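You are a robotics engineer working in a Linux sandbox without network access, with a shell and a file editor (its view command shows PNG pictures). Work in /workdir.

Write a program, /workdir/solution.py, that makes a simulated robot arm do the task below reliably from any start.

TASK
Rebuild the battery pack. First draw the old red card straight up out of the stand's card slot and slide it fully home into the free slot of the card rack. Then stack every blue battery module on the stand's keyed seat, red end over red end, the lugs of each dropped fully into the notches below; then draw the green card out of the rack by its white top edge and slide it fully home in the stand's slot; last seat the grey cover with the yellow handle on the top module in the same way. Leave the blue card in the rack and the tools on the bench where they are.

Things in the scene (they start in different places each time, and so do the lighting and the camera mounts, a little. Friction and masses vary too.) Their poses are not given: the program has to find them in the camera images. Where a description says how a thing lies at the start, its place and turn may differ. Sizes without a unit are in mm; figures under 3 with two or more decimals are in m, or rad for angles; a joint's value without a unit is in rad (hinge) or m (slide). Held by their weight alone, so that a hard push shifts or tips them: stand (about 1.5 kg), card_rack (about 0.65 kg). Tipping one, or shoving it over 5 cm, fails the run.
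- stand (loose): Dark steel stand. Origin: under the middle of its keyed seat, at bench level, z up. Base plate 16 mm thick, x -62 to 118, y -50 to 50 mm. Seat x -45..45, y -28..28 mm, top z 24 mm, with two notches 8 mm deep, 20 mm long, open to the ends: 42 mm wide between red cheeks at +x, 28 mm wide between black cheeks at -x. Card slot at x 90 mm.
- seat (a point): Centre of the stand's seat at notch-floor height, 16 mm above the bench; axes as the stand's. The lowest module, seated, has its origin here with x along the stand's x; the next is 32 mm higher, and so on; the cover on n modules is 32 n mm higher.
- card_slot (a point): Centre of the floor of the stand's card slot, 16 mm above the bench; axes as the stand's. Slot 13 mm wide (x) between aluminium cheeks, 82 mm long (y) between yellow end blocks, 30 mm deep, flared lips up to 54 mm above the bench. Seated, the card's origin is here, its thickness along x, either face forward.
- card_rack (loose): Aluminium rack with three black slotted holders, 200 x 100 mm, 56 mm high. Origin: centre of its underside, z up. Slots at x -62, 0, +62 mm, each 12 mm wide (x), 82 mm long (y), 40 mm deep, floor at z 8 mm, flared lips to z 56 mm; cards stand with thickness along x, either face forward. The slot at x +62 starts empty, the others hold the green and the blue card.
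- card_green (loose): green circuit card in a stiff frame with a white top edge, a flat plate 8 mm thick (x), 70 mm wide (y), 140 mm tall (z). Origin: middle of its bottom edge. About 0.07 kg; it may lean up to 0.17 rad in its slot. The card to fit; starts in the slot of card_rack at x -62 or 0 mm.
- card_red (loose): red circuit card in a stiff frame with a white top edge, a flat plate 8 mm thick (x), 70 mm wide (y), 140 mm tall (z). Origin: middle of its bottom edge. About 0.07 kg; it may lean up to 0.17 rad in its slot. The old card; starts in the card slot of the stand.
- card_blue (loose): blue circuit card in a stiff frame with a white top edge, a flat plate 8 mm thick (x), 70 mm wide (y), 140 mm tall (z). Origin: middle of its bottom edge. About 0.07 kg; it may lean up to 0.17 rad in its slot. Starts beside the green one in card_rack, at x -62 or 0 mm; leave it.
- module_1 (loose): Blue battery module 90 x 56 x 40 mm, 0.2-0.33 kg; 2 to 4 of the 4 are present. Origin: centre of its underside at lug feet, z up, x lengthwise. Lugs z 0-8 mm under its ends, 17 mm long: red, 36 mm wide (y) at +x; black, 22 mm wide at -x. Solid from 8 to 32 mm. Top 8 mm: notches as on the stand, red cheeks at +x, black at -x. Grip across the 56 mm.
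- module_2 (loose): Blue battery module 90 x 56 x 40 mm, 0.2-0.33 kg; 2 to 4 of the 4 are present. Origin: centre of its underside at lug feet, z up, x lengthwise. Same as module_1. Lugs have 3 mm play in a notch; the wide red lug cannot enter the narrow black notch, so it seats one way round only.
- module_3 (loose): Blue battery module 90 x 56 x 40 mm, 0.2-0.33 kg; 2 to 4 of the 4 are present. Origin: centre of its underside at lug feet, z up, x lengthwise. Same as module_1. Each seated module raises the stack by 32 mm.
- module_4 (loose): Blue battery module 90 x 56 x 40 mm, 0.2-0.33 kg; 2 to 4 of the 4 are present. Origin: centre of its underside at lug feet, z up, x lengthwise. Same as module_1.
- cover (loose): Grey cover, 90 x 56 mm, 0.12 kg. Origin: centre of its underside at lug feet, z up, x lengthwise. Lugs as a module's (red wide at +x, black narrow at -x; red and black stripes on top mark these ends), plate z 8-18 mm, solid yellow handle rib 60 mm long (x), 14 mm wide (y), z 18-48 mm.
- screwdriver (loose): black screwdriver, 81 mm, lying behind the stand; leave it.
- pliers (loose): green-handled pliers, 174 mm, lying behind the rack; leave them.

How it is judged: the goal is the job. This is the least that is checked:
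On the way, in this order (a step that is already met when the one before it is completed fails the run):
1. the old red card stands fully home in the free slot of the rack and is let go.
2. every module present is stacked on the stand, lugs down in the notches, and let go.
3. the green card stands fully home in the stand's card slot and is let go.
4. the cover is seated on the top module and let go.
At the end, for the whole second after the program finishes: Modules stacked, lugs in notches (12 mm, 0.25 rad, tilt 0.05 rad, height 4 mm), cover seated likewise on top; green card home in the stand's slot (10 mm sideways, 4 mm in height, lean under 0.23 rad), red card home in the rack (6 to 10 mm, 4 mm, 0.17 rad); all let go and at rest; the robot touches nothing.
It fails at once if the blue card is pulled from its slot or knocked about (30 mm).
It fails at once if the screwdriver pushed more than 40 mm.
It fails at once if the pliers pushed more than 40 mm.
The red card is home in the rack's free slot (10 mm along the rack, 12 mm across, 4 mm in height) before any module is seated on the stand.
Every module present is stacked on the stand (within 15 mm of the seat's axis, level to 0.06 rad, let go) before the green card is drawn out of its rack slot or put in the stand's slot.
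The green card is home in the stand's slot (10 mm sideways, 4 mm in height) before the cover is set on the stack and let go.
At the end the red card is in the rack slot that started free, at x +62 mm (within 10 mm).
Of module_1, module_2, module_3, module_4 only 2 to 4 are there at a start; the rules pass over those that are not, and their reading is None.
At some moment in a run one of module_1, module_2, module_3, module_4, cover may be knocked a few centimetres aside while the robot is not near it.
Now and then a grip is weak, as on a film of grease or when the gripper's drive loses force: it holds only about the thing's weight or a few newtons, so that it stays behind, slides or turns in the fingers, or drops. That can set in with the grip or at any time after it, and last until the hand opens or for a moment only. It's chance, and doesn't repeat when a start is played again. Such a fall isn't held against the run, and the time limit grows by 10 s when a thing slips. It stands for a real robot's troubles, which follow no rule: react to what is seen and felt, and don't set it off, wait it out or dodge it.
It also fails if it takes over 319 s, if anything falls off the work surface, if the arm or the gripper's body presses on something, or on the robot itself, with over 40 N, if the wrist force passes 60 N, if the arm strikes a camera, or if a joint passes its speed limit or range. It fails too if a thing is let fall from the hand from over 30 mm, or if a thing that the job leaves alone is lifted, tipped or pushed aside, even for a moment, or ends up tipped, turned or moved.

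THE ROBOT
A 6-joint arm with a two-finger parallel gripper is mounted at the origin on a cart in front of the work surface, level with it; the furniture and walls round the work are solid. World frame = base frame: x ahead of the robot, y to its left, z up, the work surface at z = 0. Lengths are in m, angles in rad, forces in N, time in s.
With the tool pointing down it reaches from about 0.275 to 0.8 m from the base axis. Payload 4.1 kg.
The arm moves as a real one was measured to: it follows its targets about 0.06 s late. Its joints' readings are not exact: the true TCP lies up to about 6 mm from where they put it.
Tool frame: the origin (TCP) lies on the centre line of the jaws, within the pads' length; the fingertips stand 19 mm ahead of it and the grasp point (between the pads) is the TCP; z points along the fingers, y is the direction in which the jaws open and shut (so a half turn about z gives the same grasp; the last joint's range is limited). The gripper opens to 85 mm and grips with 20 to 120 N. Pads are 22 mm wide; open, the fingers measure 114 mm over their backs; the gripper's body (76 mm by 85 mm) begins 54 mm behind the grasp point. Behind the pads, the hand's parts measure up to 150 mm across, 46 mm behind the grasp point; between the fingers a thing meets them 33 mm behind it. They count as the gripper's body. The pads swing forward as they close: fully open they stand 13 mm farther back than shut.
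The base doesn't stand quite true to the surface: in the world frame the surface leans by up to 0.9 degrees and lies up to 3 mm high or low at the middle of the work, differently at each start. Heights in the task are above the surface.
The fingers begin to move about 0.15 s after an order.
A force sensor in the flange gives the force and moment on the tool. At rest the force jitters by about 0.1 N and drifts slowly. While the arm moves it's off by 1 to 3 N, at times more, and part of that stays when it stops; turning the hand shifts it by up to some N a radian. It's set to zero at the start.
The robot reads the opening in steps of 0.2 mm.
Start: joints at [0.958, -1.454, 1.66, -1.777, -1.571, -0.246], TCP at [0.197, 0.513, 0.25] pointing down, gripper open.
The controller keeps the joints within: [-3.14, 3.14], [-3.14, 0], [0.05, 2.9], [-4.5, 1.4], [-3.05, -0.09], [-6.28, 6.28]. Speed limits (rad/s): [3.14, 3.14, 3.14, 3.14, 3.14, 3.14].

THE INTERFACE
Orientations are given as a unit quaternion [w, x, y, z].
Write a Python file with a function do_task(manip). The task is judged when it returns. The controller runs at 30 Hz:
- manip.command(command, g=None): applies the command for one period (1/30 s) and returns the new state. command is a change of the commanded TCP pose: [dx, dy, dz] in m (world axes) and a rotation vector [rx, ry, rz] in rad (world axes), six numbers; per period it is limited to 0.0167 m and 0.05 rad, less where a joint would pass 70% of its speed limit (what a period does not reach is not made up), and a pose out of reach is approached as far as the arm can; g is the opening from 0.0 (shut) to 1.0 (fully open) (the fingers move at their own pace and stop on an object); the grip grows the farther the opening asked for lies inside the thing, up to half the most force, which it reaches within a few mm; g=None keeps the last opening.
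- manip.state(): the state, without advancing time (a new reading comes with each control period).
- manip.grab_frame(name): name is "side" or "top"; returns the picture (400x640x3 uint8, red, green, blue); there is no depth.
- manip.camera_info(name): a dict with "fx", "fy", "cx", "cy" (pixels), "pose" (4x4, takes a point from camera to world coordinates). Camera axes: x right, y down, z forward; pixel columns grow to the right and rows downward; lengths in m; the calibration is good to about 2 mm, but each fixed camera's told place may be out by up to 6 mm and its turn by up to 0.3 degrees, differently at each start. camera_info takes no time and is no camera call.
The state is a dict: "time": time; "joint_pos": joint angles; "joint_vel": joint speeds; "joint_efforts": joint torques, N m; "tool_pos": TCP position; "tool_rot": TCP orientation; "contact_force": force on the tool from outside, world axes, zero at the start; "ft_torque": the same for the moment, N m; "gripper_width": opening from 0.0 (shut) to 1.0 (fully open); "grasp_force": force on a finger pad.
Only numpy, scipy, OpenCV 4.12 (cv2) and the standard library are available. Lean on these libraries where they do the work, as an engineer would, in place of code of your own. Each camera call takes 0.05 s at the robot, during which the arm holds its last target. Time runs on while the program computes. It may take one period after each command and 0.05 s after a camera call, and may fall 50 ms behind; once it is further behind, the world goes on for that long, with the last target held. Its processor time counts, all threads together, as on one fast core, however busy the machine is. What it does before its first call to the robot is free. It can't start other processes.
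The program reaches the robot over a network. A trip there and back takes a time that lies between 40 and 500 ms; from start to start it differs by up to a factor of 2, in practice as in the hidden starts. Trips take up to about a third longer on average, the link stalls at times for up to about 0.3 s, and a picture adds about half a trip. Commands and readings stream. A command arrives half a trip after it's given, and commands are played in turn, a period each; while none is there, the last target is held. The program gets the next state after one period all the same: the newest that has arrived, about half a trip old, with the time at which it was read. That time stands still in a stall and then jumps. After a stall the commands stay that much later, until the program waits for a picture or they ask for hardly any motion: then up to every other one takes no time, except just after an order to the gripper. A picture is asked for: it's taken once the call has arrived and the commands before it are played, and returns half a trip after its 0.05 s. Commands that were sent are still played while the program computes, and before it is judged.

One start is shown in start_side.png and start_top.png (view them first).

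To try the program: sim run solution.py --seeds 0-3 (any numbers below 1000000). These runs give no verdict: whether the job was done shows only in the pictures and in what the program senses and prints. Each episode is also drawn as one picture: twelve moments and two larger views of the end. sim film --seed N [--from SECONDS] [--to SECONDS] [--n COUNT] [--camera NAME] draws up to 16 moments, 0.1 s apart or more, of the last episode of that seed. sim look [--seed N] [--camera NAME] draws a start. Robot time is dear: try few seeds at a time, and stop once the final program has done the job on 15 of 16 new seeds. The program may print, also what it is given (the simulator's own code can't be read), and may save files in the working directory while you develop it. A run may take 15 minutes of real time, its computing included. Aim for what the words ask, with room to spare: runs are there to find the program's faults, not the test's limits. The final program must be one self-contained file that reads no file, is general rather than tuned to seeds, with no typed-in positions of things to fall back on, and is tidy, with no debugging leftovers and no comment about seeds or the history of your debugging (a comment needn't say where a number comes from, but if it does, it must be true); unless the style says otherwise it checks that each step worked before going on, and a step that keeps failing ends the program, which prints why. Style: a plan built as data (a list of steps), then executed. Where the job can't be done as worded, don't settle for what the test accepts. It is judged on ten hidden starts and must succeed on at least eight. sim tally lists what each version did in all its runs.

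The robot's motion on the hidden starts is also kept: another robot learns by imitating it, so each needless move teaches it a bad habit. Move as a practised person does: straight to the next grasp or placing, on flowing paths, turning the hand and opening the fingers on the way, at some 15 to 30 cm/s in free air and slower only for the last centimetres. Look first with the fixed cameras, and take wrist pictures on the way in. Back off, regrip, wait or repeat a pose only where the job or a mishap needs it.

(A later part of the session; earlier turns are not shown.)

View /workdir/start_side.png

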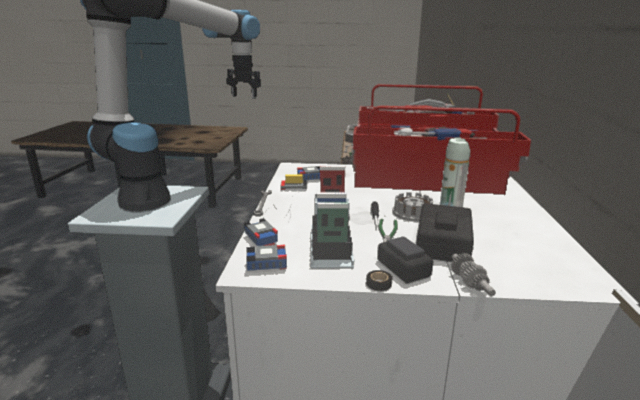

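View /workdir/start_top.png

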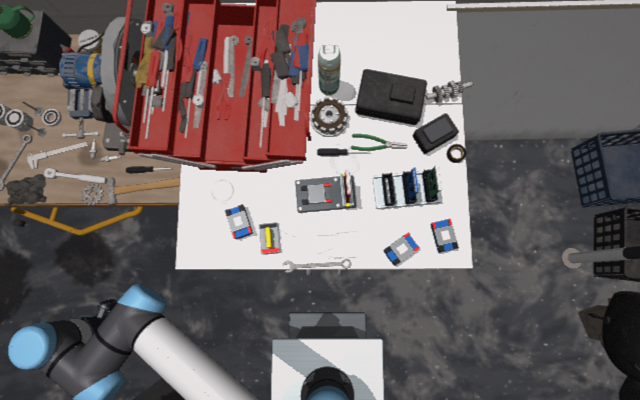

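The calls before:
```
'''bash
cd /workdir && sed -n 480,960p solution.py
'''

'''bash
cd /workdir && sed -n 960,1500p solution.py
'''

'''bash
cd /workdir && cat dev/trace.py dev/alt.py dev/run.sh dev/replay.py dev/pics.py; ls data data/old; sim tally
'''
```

```text
            self.errors = errors - gain @ miss
            self.covariance = self.covariance - gain @ slopes @ self.covariance

    def see_wrist(self, name, image, joints):
        """Measures the cap from above, or the band from the side. Returns whether it was seen."""
        camera, wrist, rgb = self.camera(name), self.frames(joints)[5], image.astype(np.float32)
        if name == 'top':
            mark, shift = (0, 0, -.05), outline_shift(blur(rgb[..., 0] - rgb[..., 2], .5), *cap_outline(camera, wrist), 10)
        else:
            mark, shift = (0, 0, .1), outline_shift(blur(rgb.mean(2), .6), *band_outline(camera, wrist), 8)
        if shift is not None:
            pixel = camera.project(apply(wrist, mark)) + shift
            self.update(lambda: self.camera(name).project(apply(self.frames(joints)[5], mark)) - pixel, .2)
        return shift is not None

    def see_from_both(self, top_pixel, side_pixel, height, noise):
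        self.update(lambda: self.camera('side').project(self.camera('top').hit(top_pixel, height)) - side_pixel, noise)


# ---------------------------------------------------------------- the scene

class Mishap(Exception):
    """Something went wrong that another try can mend."""


class WeakGrip(Mishap):
    """The fingers lost their force before the thing had left its place."""


class Failure(Exception):
    """The job cannot go on."""


@dataclass(frozen=True)
class Grip:
    """A way to hold a thing, in mm. Each list has the preferred value first."""
    turn: float         # of the hand's x axis from the thing's
    width: float        # of the thing between the pads
    heights: tuple      # of the grasp point above the thing's origin
    shifts: tuple       # of the grasp point along the hand's x axis
    openings: tuple     # to come in with


# The second grips are for when something stands close beside: a module is then held by the block
# between its notches, the cover by the ends of its handle.
GRIPS = {MODULE: [Grip(0, 56, (25, 33), (0, 10, -10, 20, -20, 28, -28), (74, 68, 63)), Grip(np.pi / 2, 50, (49.5,), (0,), (66, 58))],
         COVER: [Grip(0, 14, (42, 50), (0, 10, -10, 18, -18), (36, 26)), Grip(np.pi / 2, 60, (42,), (0,), (76, 68))],
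         **{model: [Grip(np.pi / 2, 8, (130,), (0, 10, -10), (60, 42, 28))] for model in CARD.values()}}
SEAT = transform((0, 0, 16 * MM))
SLOTS = {STAND: [transform((90 * MM, 0, 16 * MM))], RACK: [transform((x * MM, 0, 8 * MM)) for x in (-62, 0, 62)]}
SLOT_DEPTH = {STAND: 30 * MM, RACK: 40 * MM}
STACK_PITCH, NOTCH_DEPTH = 32 * MM, 8 * MM
HALF_TURN = transform(rotvec=(0, 0, np.pi))
GOOD_MATCH, FAIR_MATCH = .8, .65
FLAT_STEPS = (MM, MM, .02)
TOOLBOX_MARGIN = 25 * MM
IN_VIEW = .75       # the share of a thing that must show for it to be measured


@dataclass(eq=False)
class Thing:
    name: str
    model: Model
    pose: np.ndarray
    holder: 'Thing' = None      # the stand or the rack, while the thing is properly seated on it or home in it
    lost: bool = False          # its pose is only a guess

    @property
    def is_card(self):
        return self.model in IN_SLOT

    @property
    def shape(self):
        return IN_SLOT[self.model] if self.is_card and self.holder else self.model

    @property
    def centre(self):
        return apply(self.pose, self.model.centre)

    def part(self, pose=None):
        return self.shape, self.pose if pose is None else pose


def slide(x):
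    """The flat motion (x, y, yaw)."""
    return transform((x[0], x[1], 0), (0, 0, x[2]))


def about(point, motion):
    return transform(point) @ motion @ transform(-np.asarray(point))


def footprints(model, pose, margin=0.):
    """For each of the model's blocks: its rectangle from above (in mm, for OpenCV), its bottom and its top."""
    result = []
    for corners in apply(pose, model.blocks):
        centre, size, angle = cv2.minAreaRect((corners[:, :2] / MM).astype(np.float32))
        result.append(((centre, tuple(np.add(size, 2 * margin / MM)), angle), corners[:, 2].min(), corners[:, 2].max()))
    return result


def tops_under(rectangle, obstacles):
    return [top for other, _, top in obstacles if cv2.rotatedRectangleIntersection(rectangle, other)[0]]


class Scene:
    """What is where, kept up to date from the cameras."""

    def __init__(self, arm):
        self.arm, self.calibration = arm, arm.calibration
        self.things, self.pictures, self.wrist_seen = [], {}, set()
        self.held = None

    # -- pictures

    def look(self, *names):
        """Takes pictures, and calibrates on the wrist in them."""
        for name in names:
            self.pictures[name] = self.arm.picture(name)
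        before = self.calibration.camera('top')
        self.wrist_seen |= {name for name in names if self.calibration.see_wrist(name, self.pictures[name], self.arm.joints)}
        self.follow_camera(before)

    def follow_camera(self, before):
        """Shifts the things so that they stay where the top camera saw them, after its calibration has changed."""
        after = self.calibration.camera('top')
        for thing in self.things:
            old = thing.centre + np.array([[0, 0, 0], [.05, 0, 0]])
            new = np.array([after.hit(before.project(point), point[2]) for point in old])
            dx, dy, _ = new[1] - new[0]
            thing.pose = transform(new[0], (0, 0, np.arctan2(dy, dx))) @ transform(-old[0]) @ thing.pose

    def hidden(self, camera, group, joints):
        """The pixels at which the arm, or a thing nearer than the group, blocks the camera's view."""
        mask = np.zeros(self.pictures['top'].shape[:2], np.uint8)
        frames = self.calibration.frames(joints)
        origin, axis = frames[:, :3, 3], frames[:, :3, 2]
        for ends in [(origin[2], origin[3]), (origin[3] - .03 * axis[3], origin[4]),
                     (origin[4] - .03 * axis[4], origin[5]), (origin[5] - .03 * axis[5], origin[5] + .14 * axis[5])]:
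            thickness = int(.1 * camera.focal[0] / min(camera.depth(end) for end in ends))
            cv2.line(mask, *np.rint(camera.project(ends)).astype(int).tolist(), 1, thickness)
        nearest = min(camera.depth(thing.centre) for thing in group)
        boxes = [apply(frames[6] @ TURN_OVER, hand_model(round(self.arm.width / MM)).corners)]
        boxes += [apply(thing.pose, thing.shape.blocks) for thing in self.things
                  if thing not in group and not thing.lost and camera.depth(thing.centre) < nearest]
        for pixels in camera.project(np.vstack(boxes)):
            cv2.fillConvexPoly(mask, cv2.convexHull(np.rint(pixels).astype(np.int32)), 1)
        return cv2.dilate(mask, np.ones((3, 3), np.uint8)) > 0

    def view(self, name, group):
        camera = self.calibration.camera(name)
        under_hand = np.linalg.norm(group[0].centre[:2] - self.arm.hand[:2, 3]) < 50 * MM
        return View(self.pictures[name], camera, self.hidden(camera, group, self.arm.joints), .25 if under_hand else 1.)

    def visible(self, name, thing, hand=None):
        """The share of the thing that a camera sees now, or would see with the hand at another pose."""
        joints = self.arm.joints if hand is None else arm_joints(hand[:3, 3], heading(hand))
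        camera = self.calibration.camera(name)
        group = self.assembly(thing, camera)
        return share_in_view([member.part() for member in group], camera, self.hidden(camera, group, joints))

    def contents(self, holder):
        return [thing for thing in self.things if thing.holder is holder]

    def assembly(self, holder, camera):
        """A thing with all that it holds, in the order in which to paint them."""
        return [holder, *sorted(self.contents(holder), key=lambda thing: -camera.depth(thing.centre))]

    def loose(self):
        return [thing for thing in [*self.modules, self.cover] if thing.holder is None and thing is not self.held]

    def stack(self):
        return sorted((thing for thing in self.contents(self.stand) if not thing.is_card), key=lambda thing: thing.pose[2, 3])

    # -- the first look

    def survey(self):
        self.look('top', 'side')
        self.stand, self.red = self.find_holder('stand', STAND, ['red'])
        self.rack, self.green, self.blue = self.find_holder('rack', RACK, ['green', 'blue'])
        self.modules = self.find_all('module', MODULE, 8)
        covers = self.find_all('cover', COVER, 2)
        if not 2 <= len(self.modules) <= 4 or len(covers) != 1:
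            raise Failure(f'{len(self.modules)} modules and {len(covers)} covers were found')
        self.cover = covers[0]
        for thing in sorted(self.loose(), key=lambda thing: -self.visible('side', thing)):
            self.pair_cameras(thing, .85, .2)
        self.tell_green_from_blue()
        for thing in (self.stand, self.rack):
            self.pair_cameras(thing, .72, .5)
        self.toolbox = self.find_toolbox()

    def candidates(self, model, count):
        """Poses on the bench at which the top picture resembles the model, the likeliest first."""
        found = search(self.pictures['top'], self.calibration.camera('top'), model, .6 * model.high[2], count)
        return [slide(place) @ transform((*-model.centre[:2], 0)) for score, *place in found if score > .45]

    def find_holder(self, name, model, colours):
        """Finds the stand or the rack; returns it and the cards that stand in its first slots."""
        for pose in self.candidates(model, 2):
            holder = Thing(name, model, pose)
            cards = [Thing(colour + ' card', CARD[colour], pose @ slot, holder) for colour, slot in zip(colours, SLOTS[model])]
            self.things += [holder, *cards]
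            group = self.assembly(holder, self.calibration.camera('top'))
            view = self.view('top', group)
            self.shift(holder, max([np.eye(4), about(holder.centre, HALF_TURN)],
                                   key=lambda turn: match(view, [t.part(turn @ t.pose) for t in group])))
            if self.track(holder, FAIR_MATCH):
                return holder, *cards
            del self.things[-len(group):]
        raise Failure(f'the {name} is not to be seen')

    def find_all(self, name, model, count):
        found = []
        for pose in self.candidates(model, count):
            thing = Thing(f'{name} {len(found) + 1}' if model is MODULE else name, model, pose)
            if not self.overlaps(thing) and self.track(thing):
                found.append(thing)
                self.things.append(thing)
        return found

    def overlaps(self, thing):
        """Whether, seen from above, the thing overlaps a module or cover that is known to be there."""
        camera = self.calibration.camera('top')

        def outline(t):
            core = t.model.centre + .75 * (t.model.blocks - t.model.centre)
            return cv2.minAreaRect(camera.project(apply(t.pose, core)).reshape(-1, 2).astype(np.float32))

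        return any(cv2.rotatedRectangleIntersection(outline(thing), outline(other))[0] for other in self.things
                   if other is not thing and other.model in (MODULE, COVER) and not other.lost)

    def tell_green_from_blue(self):
        cards = [self.green, self.blue]
        view = self.view('side', [self.rack, *cards])

        def likeness(poses):
            parts = [card.part(pose) for card, pose in zip(cards, poses)]
            return match(view, sorted(parts, key=lambda part: -view.camera.depth(part[1][:3, 3])))

        poses = [card.pose for card in cards]
        self.green.pose, self.blue.pose = max([poses, poses[::-1]], key=likeness)

    def pair_cameras(self, thing, good, noise):
        """Calibrates on a thing that has been found from above, by finding it from the side as well."""
        group = self.assembly(thing, self.calibration.camera('side'))
        view, top = self.view('side', group), self.calibration.camera('top')
        if self.visible('side', thing) > .55:
            shift, quality = self.sideways(view, group, 9)
            if quality > good:
                self.calibration.see_from_both(top.project(thing.centre), view.camera.project(thing.centre + shift), thing.centre[2], noise)
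                self.follow_camera(top)

    def sideways(self, view, group, reach):
        """By how much the group shows displaced across the line of sight, and how well it then matches."""
        across = view.camera.pose[:3, :2]

        def build(x):
            return [thing.part(transform(across @ x) @ thing.pose) for thing in group]

        start = best_shift(view, build([0, 0]), reach) * view.camera.depth(group[0].centre) / view.camera.focal
        x, quality = fit([view], build, (MM, MM), start)
        return across @ x, quality

    def find_toolbox(self):
        """The least x and the range of y of the tall red box behind the work, or None if there is none."""
        rgb = self.pictures['top'].astype(int)
        red = (rgb[..., 0] - rgb[..., 1:].max(-1) > 30).astype(np.uint8)
        outline = max(cv2.findContours(red, cv2.RETR_EXTERNAL, cv2.CHAIN_APPROX_SIMPLE)[0], key=cv2.contourArea)
        if cv2.contourArea(outline) < 3000:
            return None
        camera = self.calibration.camera('top')
        points = np.array([camera.hit(pixel, 0) for pixel in cv2.convexHull(outline)[:, 0]])
        return points[:, 0].min(), points[:, 1].min(), points[:, 1].max()

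    # -- keeping track

    def shift(self, thing, motion):
        for member in [thing, *self.contents(thing)]:
            member.pose = motion @ member.pose

    def track(self, thing, good=GOOD_MATCH):
        """Refits the thing, with all that it holds, in the top picture. Returns whether it was found."""
        group, centre = self.assembly(thing, self.calibration.camera('top')), thing.centre
        x, quality = fit([self.view('top', group)], lambda x: [t.part(about(centre, slide(x)) @ t.pose) for t in group], FLAT_STEPS)
        if quality > good:
            self.shift(thing, about(centre, slide(x)))
        return quality > good

    def refresh_loose(self):
        """Follows the loose things that the top picture shows, and searches for those that have left their places."""
        for thing in self.loose():
            if not thing.lost and self.visible('top', thing) > IN_VIEW:
                thing.lost = not self.track(thing)
        for thing in self.loose():
            if thing.lost:
                self.find_on_bench(thing)

    def refresh_holders(self):
        """Follows the stand, the rack and the top of the stack, all of which slide easily."""
        for holder in (self.stand, self.rack):
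            if self.visible('top', holder) > IN_VIEW:
                self.track(holder, FAIR_MATCH)
        for thing in self.stack()[-1:]:
            if self.visible('top', thing) > IN_VIEW:
                before = thing.centre
                if not self.track(thing) or np.linalg.norm(thing.centre - before) > 7 * MM:
                    thing.lost, thing.holder = True, None

    def still_there(self, thing):
        """Whether the side picture shows the thing at its pose."""
        shift, quality = self.sideways(self.view('side', [thing]), [thing], 1)
        return quality > FAIR_MATCH and np.linalg.norm(shift) < 3.5 * MM

    def in_hand(self, thing, hold):
        """The held thing's pose in the hand as the side picture shows it, or None. hold is the pose expected.

        A module or the cover is seen end on, where a turn is hard to tell from a drop, so a turn needs good evidence.
        """
        hand = self.arm.hand
        thing.pose = hand @ hold
        view = self.view('side', [thing])

        def slipped(x):
            down, turn, along = np.r_[x, 0, 0][:3]
            return transform((along, 0, down), (0, turn, 0)) @ hold

        def best_fit(starts):
            def build(x):
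                return [thing.part(hand @ slipped(x))]

            start = max(starts, key=lambda x: match(view, build(x)))
            return fit([view], build, (MM, .015, MM)[:len(start)], start)

        rest, downs = (0, 0) if thing.is_card else (), np.arange(6, -31, -3) * MM
        x, quality = best_fit([(down, *rest) for down in downs])
        if quality < .75 or abs(x[0]) > 3 * MM:
            turned = best_fit([(down, turn, *rest[1:]) for down in downs for turn in np.linspace(-.4, .4, 9)])
            if turned[1] > quality + .05:
                x, quality = turned
        return slipped(x) if quality > FAIR_MATCH else None

    # -- finding what was dropped or knocked

    def find_on_bench(self, thing):
        """Searches the top picture for a lost module or cover that stands flat on the bench."""
        guess, obstacles = thing.pose, self.obstacles(-3 * MM, [other for other in self.things if other.lost])
        for pose in self.candidates(thing.model, 8):
            thing.pose = pose
            if not self.overlaps(thing) and self.track(thing, .85) and not tops_under(footprints(thing.model, thing.pose)[0][0], obstacles):
                thing.lost = False
                return
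        thing.pose = guess

    def find_on_top(self, thing):
        """Searches both pictures for a lost module or cover that has come to rest on something, perhaps askew."""
        top, guess, best = self.calibration.camera('top'), thing.pose, (GOOD_MATCH, None)
        obstacles = self.obstacles(0, [other for other in self.things if other.lost])
        for flat in self.candidates(thing.model, 8):
            pixel = top.project(apply(flat, thing.model.centre))
            for level in {0., *(round(z - 4 * MM, 3) for z in tops_under(footprints(thing.model, flat, 20 * MM)[0][0], obstacles))}:
                thing.pose = transform(top.hit(pixel, level + thing.model.centre[2]) - apply(flat, thing.model.centre)) @ flat
                if np.linalg.norm(thing.centre[:2] - guess[:2, 3]) < .15 and self.rests_on(thing, obstacles):
                    quality = self.fit_freely(thing)
                    if quality > best[0] and self.rests_on(thing, obstacles):
                        best = quality, thing.pose
        thing.lost = best[1] is None
        thing.pose = guess if thing.lost else best[1]

    def rests_on(self, thing, obstacles):
        """Whether the thing's centre is clear of the others and its underside not far above them."""
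        x, y, z = thing.centre
        under = tops_under(footprints(thing.model, thing.pose)[0][0], obstacles)
        return (z > max(tops_under(((x / MM, y / MM), (10, 10), 0), obstacles), default=0.)
                and apply(thing.pose, thing.model.corners)[..., 2].min() < max(under, default=0.) + 8 * MM)

    def fit_freely(self, thing):
        """Refits all six degrees of freedom in the pictures that show the thing; returns the match from above."""
        start, centre = thing.pose, thing.centre
        views = [self.view(name, [thing]) for name in ('top', 'side') if name == 'top' or self.visible(name, thing) > .4]

        def build(x):
            return [thing.part(about(centre, transform(x[:3], x[3:])) @ start)]

        steps = (MM, MM, 2 * MM, .03, .03, .02)
        tilts = [(0, 0, 0, a, b, 0) for a in (-.25, 0, .25) for b in (-.25, 0, .25)]
        x, _ = fit(views, build, steps, max(tilts, key=lambda x: sum(match(view, build(x)) for view in views)), rounds=12)
        thing.pose = build(x)[0][1]
        return match(views[0], [thing.part()])

    def find_card(self, card):
        """Searches the side picture for a lost card in the free slots. One that stands straight in a slot is home."""
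        guess, found = card.pose, []
        for holder in (self.stand, self.rack):
            for slot in [holder.pose @ slot for slot in SLOTS[holder.model]]:
                if all(np.linalg.norm(other.pose[:3, 3] - slot[:3, 3]) > 20 * MM for other in self.contents(holder)):
                    found += [(*self.fit_in_slot(card, holder, slot @ turn), holder) for turn in (np.eye(4), HALF_TURN)]
        quality, pose, home, holder = max(found, key=lambda result: result[0] + .05 * result[2])
        card.lost = quality < .75
        card.pose, card.holder = (guess, None) if card.lost else (pose, holder if home else None)

    def fit_in_slot(self, card, holder, slot):
        """The match, the pose and whether it is home, of the card as it best fits the side picture in this slot."""
        card.pose, card.holder = slot, holder
        view = self.view('side', [card])

        def pose(x):
            return slot @ transform((0, x[0], x[1]), (x[2], 0, 0))

        def build(x):
            return [card.part(pose(x))]

        starts = [(0, up, 0) for up in (-.006, 0, .006, .015, .025)] + [
            (y, up, tilt) for y in (-.008, .008) for up in (.006, .015, .025, .04) for tilt in (-.3, -.15, .15, .3)]
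        x, quality = fit([view], build, (MM, MM, .01), max(starts, key=lambda x: match(view, build(x))))
        card.holder = None
        home = abs(x[0]) < 9 * MM and abs(x[1]) < 9 * MM and abs(x[2]) < .06     # from the side, a lean looks like a change of height
        return quality, pose((x[0], 0, 0) if home else x), home

    # -- clearances

    def obstacles(self, margin, without):
        return [block for thing in self.things if thing not in without for block in footprints(thing.shape, thing.pose, margin)]

    def setback(self, load, hand):
        """How far towards the base a hand with this load has to keep, to clear the toolbox."""
        if self.toolbox is None:
            return 0.
        front, right, left = self.toolbox
        x, y, _ = np.vstack([apply(hand @ pose, model.blocks).reshape(-1, 3) for model, pose in load]).T
        return (x - front + TOOLBOX_MARGIN)[(y > right - 40 * MM) & (y < left)].max(initial=0.)


def clear_height(obstacles, load, hand):
    """The lowest height at which a hand with this load, a list of (model, pose in the hand), is above the obstacles."""
    return max(max(tops_under(rectangle, obstacles), default=0.) + hand[2, 3] - bottom
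               for model, pose in load for rectangle, bottom, _ in footprints(model, hand @ pose))


# ---------------------------------------------------------------- moving the arm

TRAVEL, RISE, DESCEND, INSERT, CREEP = .28, .16, .11, .06, .02      # m/s
TURN_SPEED = 1.35               # rad/s
BLEND = np.hanning(15)[1:-1] / np.hanning(15).sum()
LEAD = 1.8 * MM                 # how far the target may run ahead of the arm while feeling: this bounds the force
TOUCH_FORCE, BUMP_FORCE, FIRM_GRIP = 5., 12., 20.
FULL_OPENING = 85 * MM
WRIST_RANGE = 6.1


def raised(pose, height):
    return transform((0, 0, height)) @ pose


def coordinates(pose, near_yaw):
    """(x, y, z, yaw, tilt about x, tilt about y) of a hand pose, with the yaw unwrapped to near_yaw."""
    axis = np.cross([0, 0, 1], pose[:3, 2])
    tilt = axis * np.arccos(min(pose[2, 2], 1)) / max(np.linalg.norm(axis), 1e-12)
    yaw = heading(transform(rotvec=-tilt) @ pose)
    return np.r_[pose[:3, 3], near_yaw + wrap(yaw - near_yaw), tilt[:2]]


def pose_from(c):
    return transform(c[:3], (c[4], c[5], 0)) @ transform(rotvec=(0, 0, c[3]))


def wrist_allows(pos, yaw):
    return abs(arm_joints(pos, yaw)[5]) < WRIST_RANGE


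class Arm:
    """Smooth and guarded moves. Poses given and returned are true hand poses in the bench frame."""

    def __init__(self, manip):
        self.manip, self.calibration = manip, Calibration(manip)
        self.state = manip.state()
        self.target = self.reading()
        self.gripped = None         # the width of what is being carried

    def reading(self):
        pose = transform(self.state['tool_pos'], Rotation.from_quat(self.state['tool_rot'], scalar_first=True).as_rotvec())
```

```text
        pose = transform(self.state['tool_pos'], Rotation.from_quat(self.state['tool_rot'], scalar_first=True).as_rotvec())
        return coordinates(pose @ TURN_OVER, self.joints[0] - self.joints[5])

    @property
    def joints(self):
        return np.asarray(self.state['joint_pos'])

    @property
    def hand(self):
        return self.calibration.hand(self.joints)

    @property
    def goal(self):
        """Where the hand will come to rest."""
        joints = arm_joints(self.target[:3], self.target[3])
        return self.calibration.frames(joints)[6] @ inverse(arm_frames(joints)[6]) @ pose_from(self.target)

    @property
    def yaw(self):
        return self.target[3]

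    @property
    def width(self):
        return self.state['gripper_width'] * FULL_OPENING

    @property
    def force(self):
        return np.asarray(self.state['contact_force'])

    @property
    def grips_firmly(self):
        return self.state['grasp_force'] > FIRM_GRIP

    @property
    def slipped_out(self):
        return self.gripped is not None and self.width < self.gripped - 4 * MM

    def picture(self, name):
        image = self.manip.grab_frame(name)
        self.state = self.manip.state()
        return image

    def send(self, target, opening=None):
        turn = Rotation.from_matrix(pose_from(target)[:3, :3] @ pose_from(self.target)[:3, :3].T).as_rotvec()
        self.state = self.manip.command(np.r_[target[:3] - self.target[:3], turn],
                                        None if opening is None else float(np.clip(opening / FULL_OPENING, 0, 1)))
        self.target = np.array(target)

    def wait_for(self, condition, seconds):
        for _ in range(int(seconds / PERIOD)):
            if condition():
                break
            self.send(self.target)
        return condition()

    def set_opening(self, opening):
        self.send(self.target, opening)

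    def move(self, *legs, opening=None, regrip_below=-np.inf):
        """Goes through the legs, each (pose, speed), with rounded corners. The fingers are set after the first leg.

        Stops at a bump, when the load slips out, or when the grip weakens while the target is lower than regrip_below.
        """
        knots, times = [self.target], [0.]
        for pose, speed in legs:
            knots.append(coordinates(self.calibration.command_for(pose), knots[-1][3]))
            step = knots[-1] - knots[-2]
            times.append(times[-1] + max(np.linalg.norm(step[:3]) / speed, np.linalg.norm(step[3:]) / TURN_SPEED, 1e-4))
        clock = np.arange(2 - len(BLEND), np.ceil(times[-1] / PERIOD) + len(BLEND)) * PERIOD
        path = np.array([np.convolve(np.interp(clock, times, values), BLEND, 'valid') for values in np.transpose(knots)]).T
        usual = self.force
        for tick, target in enumerate(path):
            step = target - self.target
            self.send(target, opening if tick * PERIOD >= times[1] else None)
            if tick < 6:
                usual = self.force      # the readings still show the last touch
            usual = usual + .1 * (self.force - usual)       # the sensor's offset wanders as the hand turns
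            if np.linalg.norm(self.force - usual) > BUMP_FORCE and np.linalg.norm(self.force) > np.linalg.norm(usual) + BUMP_FORCE / 2:
                self.give_way()
                raise Mishap('the hand bumped into something')
            if target[2] < regrip_below and not self.grips_firmly:
                self.brake(step, 2)
                raise WeakGrip('the grip weakened')
            if self.slipped_out:
                self.brake(step, 5)
                raise Mishap('it slipped out of the fingers')

    def brake(self, step, ticks):
        for share in np.linspace(1, 0, ticks + 2)[1:-1]:
            self.send(self.target + share * step)

    def give_way(self):
        """Takes the target back to where the arm was stopped, which takes the force off."""
        stopped = self.reading()
        while np.abs(gap := stopped - self.target).max() > 1e-6:
            self.send(self.target + gap / max(1, np.linalg.norm(gap[:3]) / .015, np.linalg.norm(gap[3:]) / .045))

    def feel_down(self, depth):
        """Creeps down until something is met, by depth at most. Returns whether something was met."""
        end, free = self.target[2] - depth, [self.force[2]]
        for _ in range(int((3 + 6 * depth / CREEP) / PERIOD)):
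            reached = self.state['tool_pos'][2]
            if self.force[2] - np.median(free[-12:]) > TOUCH_FORCE:
                break
            if self.slipped_out:
                raise Mishap('it slipped out of the fingers')
            if reached < end + .8 * MM:
                return False
            free.append(self.force[2])
            z = min(self.target[2], max(self.target[2] - CREEP * PERIOD, reached - LEAD, end))
            self.send(np.r_[self.target[:2], z, self.target[3:]])
        self.send(np.r_[self.target[:2], np.clip(reached, self.target[2], self.target[2] + LEAD), self.target[3:]])
        return True


# ---------------------------------------------------------------- the plan

@dataclass(eq=False)
class Step:
    """Bring the thing to its place, a pose in the holder's frame. A stacked thing goes onto the one below."""
    thing: Thing
    holder: Thing
    place: np.ndarray
    below: Thing = None

    def __str__(self):
        return f'{self.thing.name} to the {self.holder.name}'

    def is_done(self):
        return self.thing.holder is self.holder

    def goal(self):
        """A stacked thing aims halfway between the one below and the seat's axis, so that errors do not add up."""
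        goal = self.holder.pose @ self.place
        if self.below:
            off = inverse(goal) @ self.below.pose
            goal = goal @ slide(np.r_[off[:2, 3], heading(off)] / 2)
        return goal

    def settled(self, pose):
        """The pose, levelled and set down at the goal's height."""
        off = inverse(self.goal()) @ pose
        return self.goal() @ slide((*off[:2, 3], heading(off)))

    def looks_seated(self):
        """Whether the stacked thing was seen so well within the notches that its lugs must have dropped in."""
        off = inverse(raised(self.below.pose, STACK_PITCH) if self.below else self.goal()) @ self.thing.pose
        x, y, z = np.abs(off[:3, 3])
        return x < 2.4 * MM and y + 45 * MM * abs(heading(off)) < 2.4 * MM and z < 6 * MM and off[2, 2] > .995


def make_plan(scene):
    """Modules near the stand go first, while the stack is still too low to be in the hand's way."""
    modules = sorted(scene.modules, key=lambda module: np.linalg.norm(module.centre - scene.stand.centre))
    stack = [Step(thing, scene.stand, raised(SEAT, level * STACK_PITCH), below)
             for level, (thing, below) in enumerate(zip([*modules, scene.cover], [None, *modules]))]
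    return [Step(scene.red, scene.rack, SLOTS[RACK][2]), *stack[:-1], Step(scene.green, scene.stand, SLOTS[STAND][0]), stack[-1]]


# ---------------------------------------------------------------- carrying it out

SIDE_MARGIN, HEADROOM = 14 * MM, 24 * MM
TRIES = 6
SEAT_SEARCH = MM * np.array([(0, 0), (4, 0), (-4, 0), (0, 4), (0, -4)])
SLOT_SEARCH = MM * np.array([(0, 0), (2.5, 0), (-2.5, 0), (0, 6), (0, -6), (5, 0), (-5, 0)])


def envelope(values):
    """The least concave sequence that is nowhere below the values."""
    index = np.arange(len(values))
    corners = ConvexHull(np.c_[np.r_[index, 0, index[-1]], np.r_[values, -1, -1]]).vertices
    corners = np.sort(corners[corners < len(values)])
    return np.interp(index, corners, values[corners])


@dataclass
class Grasp:
    hand: np.ndarray
    yaw: float              # the hand's, unwrapped
    opening: float
    width: float
    blocked: float = 0.     # the height above the grasp at which the hand may meet something on its way down


class Job:
    def __init__(self, manip):
        self.arm = Arm(manip)
        self.scene = Scene(self.arm)
        self.start = self.arm.goal
        self.plan = []
        self.width = None       # of the held thing, between the pads
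        self.hold = None        # its pose in the hand
        self.origin = None      # its pose and its holder before it was gripped

    def run(self):
        self.scene.survey()
        self.plan = make_plan(self.scene)
        tries = dict.fromkeys(self.plan, 0)
        while step := self.next_step():
            tries[step] += 1
            if tries[step] > TRIES:
                raise Failure(f'{step} went wrong {TRIES} times')
            try:
                self.carry_out(step)
            except Mishap as mishap:
                print(f'{self.arm.state["time"]:.1f} s, {step}: {mishap}')
                self.take_stock(step, mishap)

    def next_step(self):
        return next((step for step in self.plan if not step.is_done()), None)

    def carry_out(self, step):
        if step.thing.lost:
            self.find(step)
        if self.next_step() is step:
            if self.scene.held is None:
                self.approach(step)
                self.grasp(step)
            else:
                self.inspect(step.holder)
            slack = self.carry(step)
            felt_home = self.insert(step, slack) if step.thing.is_card else self.seat(step, slack)
            self.release(step, felt_home and (step.thing.is_card or slack < 10 * MM))
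        if self.next_step() is None:
            self.inspect(step.thing)

    # -- paths

    def load(self, opening=0.):
        held = self.scene.held
        return [(hand_model(round(max(opening, self.arm.width) / MM)), np.eye(4))] + ([(held.model, self.hold)] if held else [])

    def route(self, goal, opening=0., yaw=None):
        """Legs straight up, over the lowest arch that clears everything, and straight down to the goal."""
        start = coordinates(self.arm.goal, self.arm.yaw)
        end = coordinates(goal, start[3] if yaw is None else yaw)
        if not wrist_allows(end[:3], end[3]):
            end[3] -= 2 * np.pi * np.sign(end[3])
        stations = np.linspace(start, end, 4 + int(np.linalg.norm(end[:2] - start[:2]) / .02 + abs(end[3] - start[3]) / .3))
        load, obstacles = self.load(opening), self.scene.obstacles(SIDE_MARGIN, [self.scene.held])
        setbacks = np.array([self.scene.setback(load, pose_from(c)) for c in stations])
        setbacks -= np.linspace(setbacks[0], setbacks[-1], len(stations))
        stations[:, 0] -= envelope(setbacks)
        heights = np.array([clear_height(obstacles, load, pose_from(c)) + HEADROOM for c in stations])
        heights[[0, -1]] = np.maximum(heights[[0, -1]], [start[2], end[2]])
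        stations[:, 2] = envelope(heights)
        return [(pose_from(stations[0]), RISE), *[(pose_from(c), TRAVEL) for c in stations[1:]], (goal, RISE)]

    def above(self, hand, opening=0.):
        """The lowest pose over this one to which the hand can travel freely."""
        height = clear_height(self.scene.obstacles(SIDE_MARGIN, [self.scene.held]), self.load(opening), hand) + HEADROOM
        return raised(hand, max(height - hand[2, 3], 0))

    def stop_near(self, hand, opening=0.):
        """A pose near this one that is clear of everything."""
        return self.above(transform((-self.scene.setback(self.load(opening), hand), 0, 0)) @ hand, opening)

    # -- picking up

    def grasp_poses(self, step):
        """The ways to grasp the step's thing, the preferred first. The wrist turns as little as it can."""
        thing, goal = step.thing, step.goal()
        turn = wrap(heading(goal) - heading(thing.pose))
        if thing.is_card:
            turn = wrap(2 * turn) / 2
        for grip in GRIPS[thing.model]:
            yaws = [yaw for yaw in heading(thing.pose) + grip.turn + np.pi * np.arange(-3, 4)
                    if wrist_allows(thing.centre, yaw) and wrist_allows(goal[:3, 3], yaw + turn)]
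            yaw = min(yaws, key=lambda yaw: abs(yaw - self.arm.yaw))
            for height, shift, opening in product(grip.heights, grip.shifts, grip.openings):
                hand = thing.pose @ slide((0, 0, yaw - heading(thing.pose))) @ transform((shift * MM, 0, height * MM))
                yield Grasp(hand, yaw, opening * MM, grip.width * MM)

    def choose_grasp(self, step):
        """The first grasp with room for the hand; failing that, the one that has the least in its way."""
        obstacles, cramped = self.scene.obstacles(3 * MM, [step.thing]), []
        for grasp in self.grasp_poses(step):
            load = [(hand_model(round(grasp.opening / MM)), np.eye(4))]
            grasp.blocked = max(clear_height(obstacles, load, grasp.hand) + 2 * MM - grasp.hand[2, 3], 0)
            overreach = max(self.scene.setback(load, grasp.hand) - TOOLBOX_MARGIN + 10 * MM, 0)
            if not grasp.blocked and not overreach:
                return grasp
            cramped.append((grasp.blocked + 3 * overreach, grasp))
        return min(cramped, key=lambda entry: entry[0])[1]

    def is_around(self, hand):
        """Whether the open fingers already stand on either side of the grasp pose."""
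        offset = apply(inverse(hand), self.arm.goal[:3, 3])
        return np.linalg.norm(offset[:2]) < 4 * MM and offset[2] < 30 * MM

    def approach(self, step):
        """Goes as near to the thing as a camera can still see it, and makes sure that it has not been moved."""
        scene, thing = self.scene, step.thing
        grasp = self.choose_grasp(step)
        if self.is_around(grasp.hand):
            return
        stop, cameras = (self.above(grasp.hand, grasp.opening), ('top', 'side')) if thing.is_card else self.last_look(thing, grasp)
        self.arm.move(*self.route(stop, grasp.opening, grasp.yaw), opening=grasp.opening)
        scene.look(*cameras)
        if len(scene.wrist_seen) < 2:
            raise Failure('the wrist is not to be made out in both cameras')
        if 'top' in cameras:
            scene.refresh_loose()
        else:
            for other in scene.loose():
                if np.linalg.norm(other.centre - thing.centre) < .13 and scene.visible('side', other) > IN_VIEW and not scene.still_there(other):
                    other.lost = thing.lost = True
        if thing.lost:
            raise Mishap('it or its neighbour is not where it was')

    def last_look(self, thing, grasp):
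        """The last place on the way in from which one camera has a good view of the thing, and that camera."""
        hand, opening = grasp.hand, grasp.opening
        back = self.arm.goal[:2, 3] - hand[:2, 3]
        back /= max(np.linalg.norm(back), MM)
        cameras = ('top', 'side') if self.scene.calibration.camera('side').depth(thing.centre) < 1.3 else ('top',)
        for distance in np.arange(0, .3, .02):
            stop = transform((*back * distance, 45 * MM + .3 * distance)) @ hand
            stop = self.stop_near(stop, opening) if distance else self.above(stop, opening)
            for name in cameras:
                if self.scene.visible(name, thing, stop) > .85:
                    return stop, (name,)
        return self.above(hand, opening), ('top',)

    def reach_round(self, grasp):
        """Brings the open fingers to either side of the thing, by feel where there may not be room."""
        arm, hand, legs = self.arm, grasp.hand, []
        if not self.is_around(hand):
            over = hand @ transform((0, 0, self.above(hand, grasp.opening)[2, 3] - hand[2, 3]))
            far = np.linalg.norm(arm.goal[:2, 3] - over[:2, 3]) > 20 * MM or abs(grasp.yaw - arm.yaw) > .3
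            legs = self.route(over, grasp.opening, grasp.yaw) if far else [(over, RISE)]
        arm.set_opening(grasp.opening)
        arm.move(*legs, (raised(hand, grasp.blocked), DESCEND))
        if grasp.blocked and arm.feel_down(grasp.blocked) and arm.hand[2, 3] > hand[2, 3] + 3 * MM:
            raise Mishap('there is no room for the fingers')

    def grasp(self, step):
        """Grips the thing, and uses the moment that the fingers take for a look at the stand and the rack."""
        arm, scene, thing = self.arm, self.scene, step.thing
        grasp = self.choose_grasp(step)
        self.reach_round(grasp)
        arm.set_opening(grasp.width - 8 * MM)
        scene.held, self.width, self.origin = thing, grasp.width, (thing.pose, thing.holder)
        scene.look('top')
        seen = inverse(arm.hand) @ thing.pose
        self.hold = transform((seen[0, 3], 0, seen[2, 3]), (0, 0, np.round(heading(seen) / (np.pi / 2)) * np.pi / 2))
        scene.refresh_holders()
        arm.wait_for(lambda: arm.state['grasp_force'] > 2 * FIRM_GRIP or arm.width < grasp.width - 5 * MM, 1.)
        if abs(arm.width - grasp.width) > 3.5 * MM:
            raise Mishap(f'the fingers closed to {arm.width / MM:.0f} mm')
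        if not arm.grips_firmly:
            raise WeakGrip('the grip is weak')
        if self.next_step() is not step:
            raise Mishap('an earlier step has come undone')
        arm.gripped, thing.holder = grasp.width, None

    # -- putting down

    def hand_for(self, step, offset=(0, 0), height=0.):
        """The hand pose that has the held thing at its goal, shifted by an offset and a height."""
        turns = (0, np.pi) if step.thing.is_card else (0,)
        poses = [step.goal() @ transform((*offset, height), (0, 0, turn)) @ inverse(self.hold) for turn in turns]
        return min(poses, key=lambda pose: abs(wrap(heading(pose) - self.arm.yaw)))

    def carry(self, step):
        """Brings the thing over its goal and checks from the side how it sits in the fingers.

        Returns by how much lower than thought it may hang.
        """
        arm, scene, thing = self.arm, self.scene, step.thing
        low = np.linalg.norm((arm.goal @ self.hold)[:3, 3] - self.origin[0][:3, 3]) < 5 * MM
        over = self.above(self.hand_for(step))
        for lift in np.arange(0, .08, .01):
            stop = raised(over, lift)
            thing.pose = stop @ self.hold
            if scene.visible('side', thing, stop) > .42:
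                break
        arm.move(*self.route(stop), regrip_below=arm.target[2] + 18 * MM if low else -np.inf)
        scene.look('side')
        seen = scene.in_hand(thing, self.hold)
        if seen is None:
            return 25 * MM
        feet = thing.model.blocks[0, ::2]
        moved = apply(seen, feet) - apply(self.hold, feet)
        if moved[:, 2].mean() < -3 * MM or np.abs(moved).max() > 4.5 * MM:
            print(f'{arm.state["time"]:.1f} s, {step}: it has slid by {np.abs(moved).max() / MM:.0f} mm in the fingers')
            self.hold = seen
            return (5 if thing.is_card else 14) * MM
        return max(-moved[:, 2].mean(), 0.) if arm.grips_firmly else 4 * MM

    def height_over(self, step):
        return apply(inverse(step.goal()), (self.arm.hand @ self.hold)[:3, 3])[2]

    def lower_to(self, step, offset, height):
        """Lowers the held thing straight to a height over its goal, lifting it off first if it rests on something."""
        now = apply(inverse(step.goal()), (self.arm.goal @ self.hold)[:3, 3])
        first = self.hand_for(step, now[:2], height) if now[2] < height else self.hand_for(step, offset, max(now[2] - 5 * MM, height))
        self.arm.move((first, INSERT if now[2] < height else DESCEND), (self.hand_for(step, offset, height), DESCEND))

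    def insert(self, step, slack):
        """Feels the card past the lips and slides it to the slot's floor. Returns whether it was felt to be home."""
        depth = SLOT_DEPTH[step.holder.model]
        for offset in SLOT_SEARCH:
            self.lower_to(step, offset, depth + 5 * MM + slack)
            if not self.arm.feel_down(7 * MM + slack):
                break
            slack = max(slack, self.height_over(step) - depth - 3 * MM)
        else:
            raise Mishap('it does not enter the slot')
        self.arm.move((self.hand_for(step, offset, 2.5 * MM + slack), INSERT))
        return self.arm.feel_down(7 * MM + slack) and self.height_over(step) < 3 * MM

    def seat(self, step, slack):
        """Feels the lugs into the notches. Returns whether they were felt to reach the floor."""
        for offset in [*SEAT_SEARCH, SEAT_SEARCH[0]]:
            self.lower_to(step, offset, NOTCH_DEPTH + 2 * MM + slack)
            if not self.arm.feel_down(NOTCH_DEPTH + 6 * MM + slack):
                return False
            if self.height_over(step) < NOTCH_DEPTH / 2:
                return True
            slack = max(self.height_over(step) - NOTCH_DEPTH, 0)
        return False

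    def release(self, step, sure):
        """Lets go, and uses the moment that the fingers take for a look at the rest of the bench."""
        thing = step.thing
        thing.pose = step.settled(self.arm.hand @ self.hold)
        thing.holder, thing.lost = (step.holder, False) if sure else (None, True)
        self.open_hand(look=sure)
        if not sure:
            raise Mishap('it may not be home, and needs a look')

    def open_hand(self, look=False):
        arm = self.arm
        arm.gripped = self.scene.held = None
        arm.set_opening(self.width + 18 * MM)
        if look:
            self.scene.look('top')
            self.scene.refresh_holders()
            self.scene.refresh_loose()
        if not arm.wait_for(lambda: arm.width > self.width + 2 * MM, 3.):
            raise Failure('the fingers do not open')

    # -- checking and recovering

    def take_stock(self, step, mishap):
        """Decides, after a mishap, what is still known about the step's thing, and frees the hand unless it holds it."""
        arm, thing = self.arm, step.thing
        if self.scene.held is None:
            thing.lost = thing.lost or not (thing.is_card or step.is_done())
        elif arm.gripped is None or arm.slipped_out or isinstance(mishap, WeakGrip):
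            thing.pose, thing.holder = self.origin
            if not isinstance(mishap, WeakGrip):
                thing.lost, thing.holder = True, None
                below = arm.hand @ self.hold
                if np.linalg.norm(below[:2, 3] - thing.pose[:2, 3]) > 25 * MM:
                    floor = clear_height(self.scene.obstacles(0, [thing]), [(thing.model, np.eye(4))], below)
                    thing.pose = raised(below, min(floor - below[2, 3], 0))
            self.open_hand()

    def inspect(self, thing):
        """Withdraws to the nearest place from which the arm leaves the top camera a view of the thing, and looks."""
        here = self.above(self.arm.goal)
        here[0, 3] = min(here[0, 3], self.scene.stand.pose[0, 3])
        places = (self.stop_near(transform((0, side * distance, 0)) @ here)
                  for distance in np.arange(0, .45, .03) for side in (-1, 1) if abs(here[1, 3] + side * distance) < .5)
        self.look_from(next((place for place in places if self.scene.visible('top', thing, place) > .97), self.start))

    def look_from(self, place):
        scene = self.scene
        self.arm.move(*self.route(place))
        scene.look('top', 'side')
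        scene.refresh_loose()
        for thing in scene.loose():
            if thing.lost:
                scene.find_on_top(thing)
        if not any(thing.lost for thing in scene.loose()):
            scene.refresh_holders()

    def find(self, step):
        """Looks for the step's thing, from nearby first and then with the arm right out of the way."""
        scene, thing = self.scene, step.thing
        if thing.is_card:
            self.arm.move((self.above(self.arm.goal), RISE))
            scene.look('side')
            scene.find_card(thing)
        else:
            self.inspect(thing)
        if thing.lost:
            self.look_from(self.start)
        if thing.lost and thing.is_card:
            scene.find_card(thing)
        if thing.lost:
            raise Failure(f'the {thing.name} is lost, or lies so that it cannot be picked up')
        if not thing.is_card and step.looks_seated():
            thing.pose, thing.holder = step.settled(thing.pose), step.holder


def do_task(manip):
    for model in (MODULE, COVER, STAND, RACK):
        templates(model)
    try:
        Job(manip).run()
    except Failure as failure:
        print(f'Stopped: {failure}.')
    else:
        print('The pack is rebuilt.')
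```

```text
"""Development wrapper: runs solution.py and records what it sees and does."""
import sys, pickle, traceback, time, importlib.util
import numpy as np
spec=importlib.util.spec_from_file_location('solution','/workdir/solution.py'); S=importlib.util.module_from_spec(spec); sys.modules['solution']=S; spec.loader.exec_module(S)
np.set_printoptions(precision=1,suppress=True,linewidth=200)
class Rec:
    def __init__(s,m): s.m=m; s.log=[]; s.pics=[]; s.g=None; s.hook=None
    def command(s,c,g=None):
        if g is not None: s.g=g
        if s.hook: c,g=s.hook(c,g)
        st=s.m.command(c,g); s.log.append((np.array(c),s.g,st)); return st
    def state(s): return s.m.state()
    def camera_info(s,n): return s.m.camera_info(n)
    def grab_frame(s,n):
        im=s.m.grab_frame(n); s.pics.append((n,im,s.m.state(),len(s.log))); return im
OBS=[]; EV=[]
def after(cls,name,fn):
    f=getattr(cls,name)
    def g(self,*a,**k):
        r=f(self,*a,**k); fn(self,r,*a,**k); return r
    setattr(cls,name,g)
def T(j): return f"{j.arm.state['time']:5.1f}"
def rel(a,b): d=S.inverse(a)@b; return np.r_[d[:3,3]*1e3,S.wrap(2*S.heading(d))*500]
def install(rec):
    up=S.Calibration.update
    def update(self,res,noise):
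        m=np.atleast_1d(res()); e=self.errors; up(self,res,noise)
        c=dict(zip(res.__code__.co_freevars,[x.cell_contents for x in res.__closure__]))
        if 'mark' in c: OBS.append(('cap' if c['name']=='top' else 'band',c['joints'].copy(),c['pixel']))
        elif 'top_pixel' in c: OBS.append(('obj','M' if noise<.3 else 'S',c['top_pixel'],c['height'],c['side_pixel']))
        if self.errors is e: print('   rejected',list(c),m)
    S.Calibration.update=update
    after(S.Scene,'survey',lambda s,r:print(T(s),'survey',[(t.name,(t.pose[:2,3]*1e3).round().tolist()) for t in s.things]))
    def anchor(sc,t,p=None):
        p=t.pose if p is None else p; pts=S.apply(p,t.model.centre+np.array([[0,0,0],[.04,0,0]])); return sc.calibration.camera('top').project(pts),pts[0,2]
    rl=S.Job.release
    def release(j,step,felt):
        p=j.arm.hand@j.hold; t=step.thing
        print(T(j),'release',t.name,felt,'at',rel(step.goal(),p),'peakF',round(max(np.linalg.norm(l[2]['contact_force']) for l in rec.log[-40:]),1))
        t.put=S.inverse(j.scene.stand.pose)@p; t.rec=dict(pick=t.pick,rel=j.arm.joints.copy(),level=step.place[2,3],felt=felt,name=t.name); EV.append(t.rec); rl(j,step,felt)
    S.Job.release=release
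    def tracked(s,r,t,*a):
        if t.holder is not None and not t.is_card and hasattr(t,'put') and 'seen' not in t.rec:
            print('        seen',t.name,r,'vs put',rel(s.stand.pose@t.put,t.pose)[[0,1,3]],'vs stand',rel(s.stand.pose,t.pose)[[0,1,3]]); t.rec['seen']=anchor(s,t)
    after(S.Scene,'track',tracked)
    def grasped(j,r,st):
        t=st.thing; t.pick=(j.arm.joints.copy(),anchor(j.scene,t),t.pose[2,3])
        print(T(j),'grasp',t.name,'w',round(j.arm.width*1e3,1),'hold',j.hold[:3,3]*1e3,'turn',round(S.wrap(S.heading(st.goal())-S.heading(t.pose)),2))
    after(S.Job,'grasp',grasped)
    last={}; f0=S.fit
    def fit(*a,**k): last['r']=r=f0(*a,**k); return r
    S.fit=fit
    after(S.Scene,'in_hand',lambda s,r,t,h:print(T(s),'   in hand',last['r'][0]*1e3,round(last['r'][1],2)))
    after(S.Scene,'still_there',lambda s,r,t:print(T(s),'   side check',t.name,r,last['r'][0]*1e3,round(last['r'][1],2)))
    for n in('find_card','find_on_bench','find_on_top'):
        after(S.Scene,n,lambda s,r,t,n=n:print(T(s),'  ',n,t.name,'LOST' if t.lost else '',t.holder and t.holder.name,S.coordinates(t.pose,0)*1e3))
    lt=S.Job.lower_to
    def lower(j,st,off,h):
        if np.any(off): print(T(j),'   SEARCH',np.array(off)*1e3,'stopped at',round(j.height_over(st)*1e3,1))
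        lt(j,st,off,h)
    S.Job.lower_to=lower
def do_task(manip,setup=None):
    rec=Rec(manip); install(rec)
    if setup: setup(rec)
    try: S.do_task(rec)
    except Exception: print(traceback.format_exc()[-1500:])
    finally:
        key='%06d'%int(abs(manip.camera_info('top')['pose'][0,3])*1e6); print('KEY',key)
        G=np.array([[l[2]['time'],l[2]['grasp_force'],l[2]['gripper_width']*85-l[1]*85 if l[1] is not None else 0] for l in rec.log]); w=(G[6:,1]<15)&(G[:-6,1]>40)&(G[6:,2]>3)&(G[6:,1]>.3)
        if w.any(): print('WEAK at',G[6:,0][w])
        pickle.dump(dict(log=rec.log,pics=rec.pics,obs=OBS,ev=EV,top=manip.camera_info('top'),side=manip.camera_info('side')),open(f'/workdir/data/run_{key}.pkl','wb'))
exec(open('/workdir/dev/trace.py').read().replace('def do_task','def traced'))
def setup(rec):
    for m in(S.MODULE,S.COVER): S.GRIPS[m]=S.GRIPS[m][1:]
def do_task(m): traced(m,setup)
#!/bin/bash
cd /workdir; sim run ${2:-dev/trace.py} --seeds $1 > /tmp/last.log; cat /tmp/last.log >> dev/all.log; cut -c1-170 /tmp/last.log | grep -v -e survey -e drawn -e "printed:" | sed 's/(forces smoothed.*limit)//'
import sys,pickle; sys.path.insert(0,'/workdir')
import solution as S, numpy as np, cv2
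np.set_printoptions(precision=2,suppress=True,linewidth=200)
class End(Exception): pass
class Replay:
    def __init__(s,key):
        s.d=pickle.load(open(f'/workdir/data/run_{key}.pkl','rb'));s.i=0;s.k=0;s.st=s.d['pics'][0][2]
    def state(s): return s.st
    def camera_info(s,n): return s.d[n]
    def command(s,c,g=None):
        P=s.d['pics'];lim=P[s.k][3] if s.k<len(P) else len(s.d['log'])
        if s.i<lim: s.st=s.d['log'][s.i][2];s.i+=1
        return s.st
    def grab_frame(s,n):
        if s.k>=len(s.d['pics']): raise End
        p=s.d['pics'][s.k];s.k+=1;s.i=p[3];s.st=p[2];assert p[0]==n;return p[1]
def show(view,parts,size=330):
    p=S.Patch(view,parts);c,e,w=p.compare(parts);c,e,w=p.compare(parts);f=size/max(p.size)
    return np.hstack([cv2.copyMakeBorder(q:=cv2.resize(z.astype(np.float32),None,fx=f,fy=f,interpolation=cv2.INTER_NEAREST)[:size,:size],0,size-q.shape[0],0,size-q.shape[1],0) for z in(p.seen,S.coloured(p.labels(parts),c),255*w[...,None]*np.ones(3))]).clip(0,255).astype(np.uint8)[...,::-1]
import sys,pickle,numpy as np,cv2
# usage: key:index:x0:y0 ... w h zoom
w,h,f=map(int,sys.argv[-3:]);out=[]
for a in sys.argv[1:-3]:
    k,i,x,y=a.split(':');d=pickle.load(open(f'/workdir/data/run_{k}.pkl','rb'));p=d['pics'][int(i)];x,y=int(x),int(y)
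    im=cv2.resize(p[1][y:y+h,x:x+w,::-1],None,fx=f,fy=f,interpolation=cv2.INTER_CUBIC);cv2.putText(im,f"{k} {i} {p[2]['time']:.1f}",(3,14),0,.5,(0,0,255));out.append(im)
n=max(1,1950//(w*f));out+=[out[0]*0]*(-len(out)%n if len(out)>n else 0)
cv2.imwrite('/tmp/a.png',np.vstack([np.hstack(out[i:i+n]) for i in range(0,len(out),n)]))
data:
explore.pkl
marks_321559.pkl
marks_325923.pkl
marks_327247.pkl
marks_336538.pkl
marks_343539.pkl
marks_345141.pkl
marks_358498.pkl
marks_361148.pkl
old
run_321559.pkl
run_325923.pkl
run_327111.pkl
run_327247.pkl
run_332477.pkl
run_336538.pkl
run_358498.pkl
run_361148.pkl
s0.pkl
s1.pkl
s10.pkl
s11.pkl
s12.pkl
s13.pkl
s14.pkl
s15.pkl
s2.pkl
s3.pkl
s4.pkl
s5.pkl
s6.pkl
s7.pkl
s8.pkl
s9.pkl

data/old:
run_321559.pkl
run_325923.pkl
run_327111.pkl
run_327247.pkl
run_336538.pkl
run_343539.pkl
run_345141.pkl
run_358498.pkl
run_361148.pkl
run_slips5.pkl
version 1, dev/cap.py: 2 runs, on seeds 0-1; peak wrist force 0 N, highest fall 0 mm, largest shift of a thing to be left alone 0 mm
version 2, dev/cap.py: 16 runs, on seeds 0-15; peak wrist force 0 N, highest fall 0 mm, largest shift of a thing to be left alone 0 mm
version 3, dev/explore.py: 1 runs, on seeds 3; peak wrist force 32 N, highest fall 0 mm, largest shift of a thing to be left alone 0 mm
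version 4, dev/explore2.py: 8 runs, on seeds 0-7; peak wrist force 5 N, highest fall 0 mm, largest shift of a thing to be left alone 0 mm
version 5, dev/explore3.py: 1 runs, on seeds 3; peak wrist force 41 N, highest fall 0 mm, largest shift of a thing to be left alone 0 mm
version 6, dev/trace.py: 9 runs, on seeds 0-8; peak wrist force 41 N, highest fall 21 mm, largest shift of a thing to be left alone 1 mm
version 7, dev/probe.py: 2 runs, on seeds 1,6; peak wrist force 4 N, highest fall 0 mm, largest shift of a thing to be left alone 2 mm
version 8, dev/trace.py: 7 runs, on seeds 1-5,7-8; peak wrist force 25 N, highest fall 10 mm, largest shift of a thing to be left alone 0 mm
version 9, dev/alt.py: 1 runs, on seeds 9; peak wrist force 22 N, highest fall 0 mm, largest shift of a thing to be left alone 0 mm
The program as it stands hasn't run.
```

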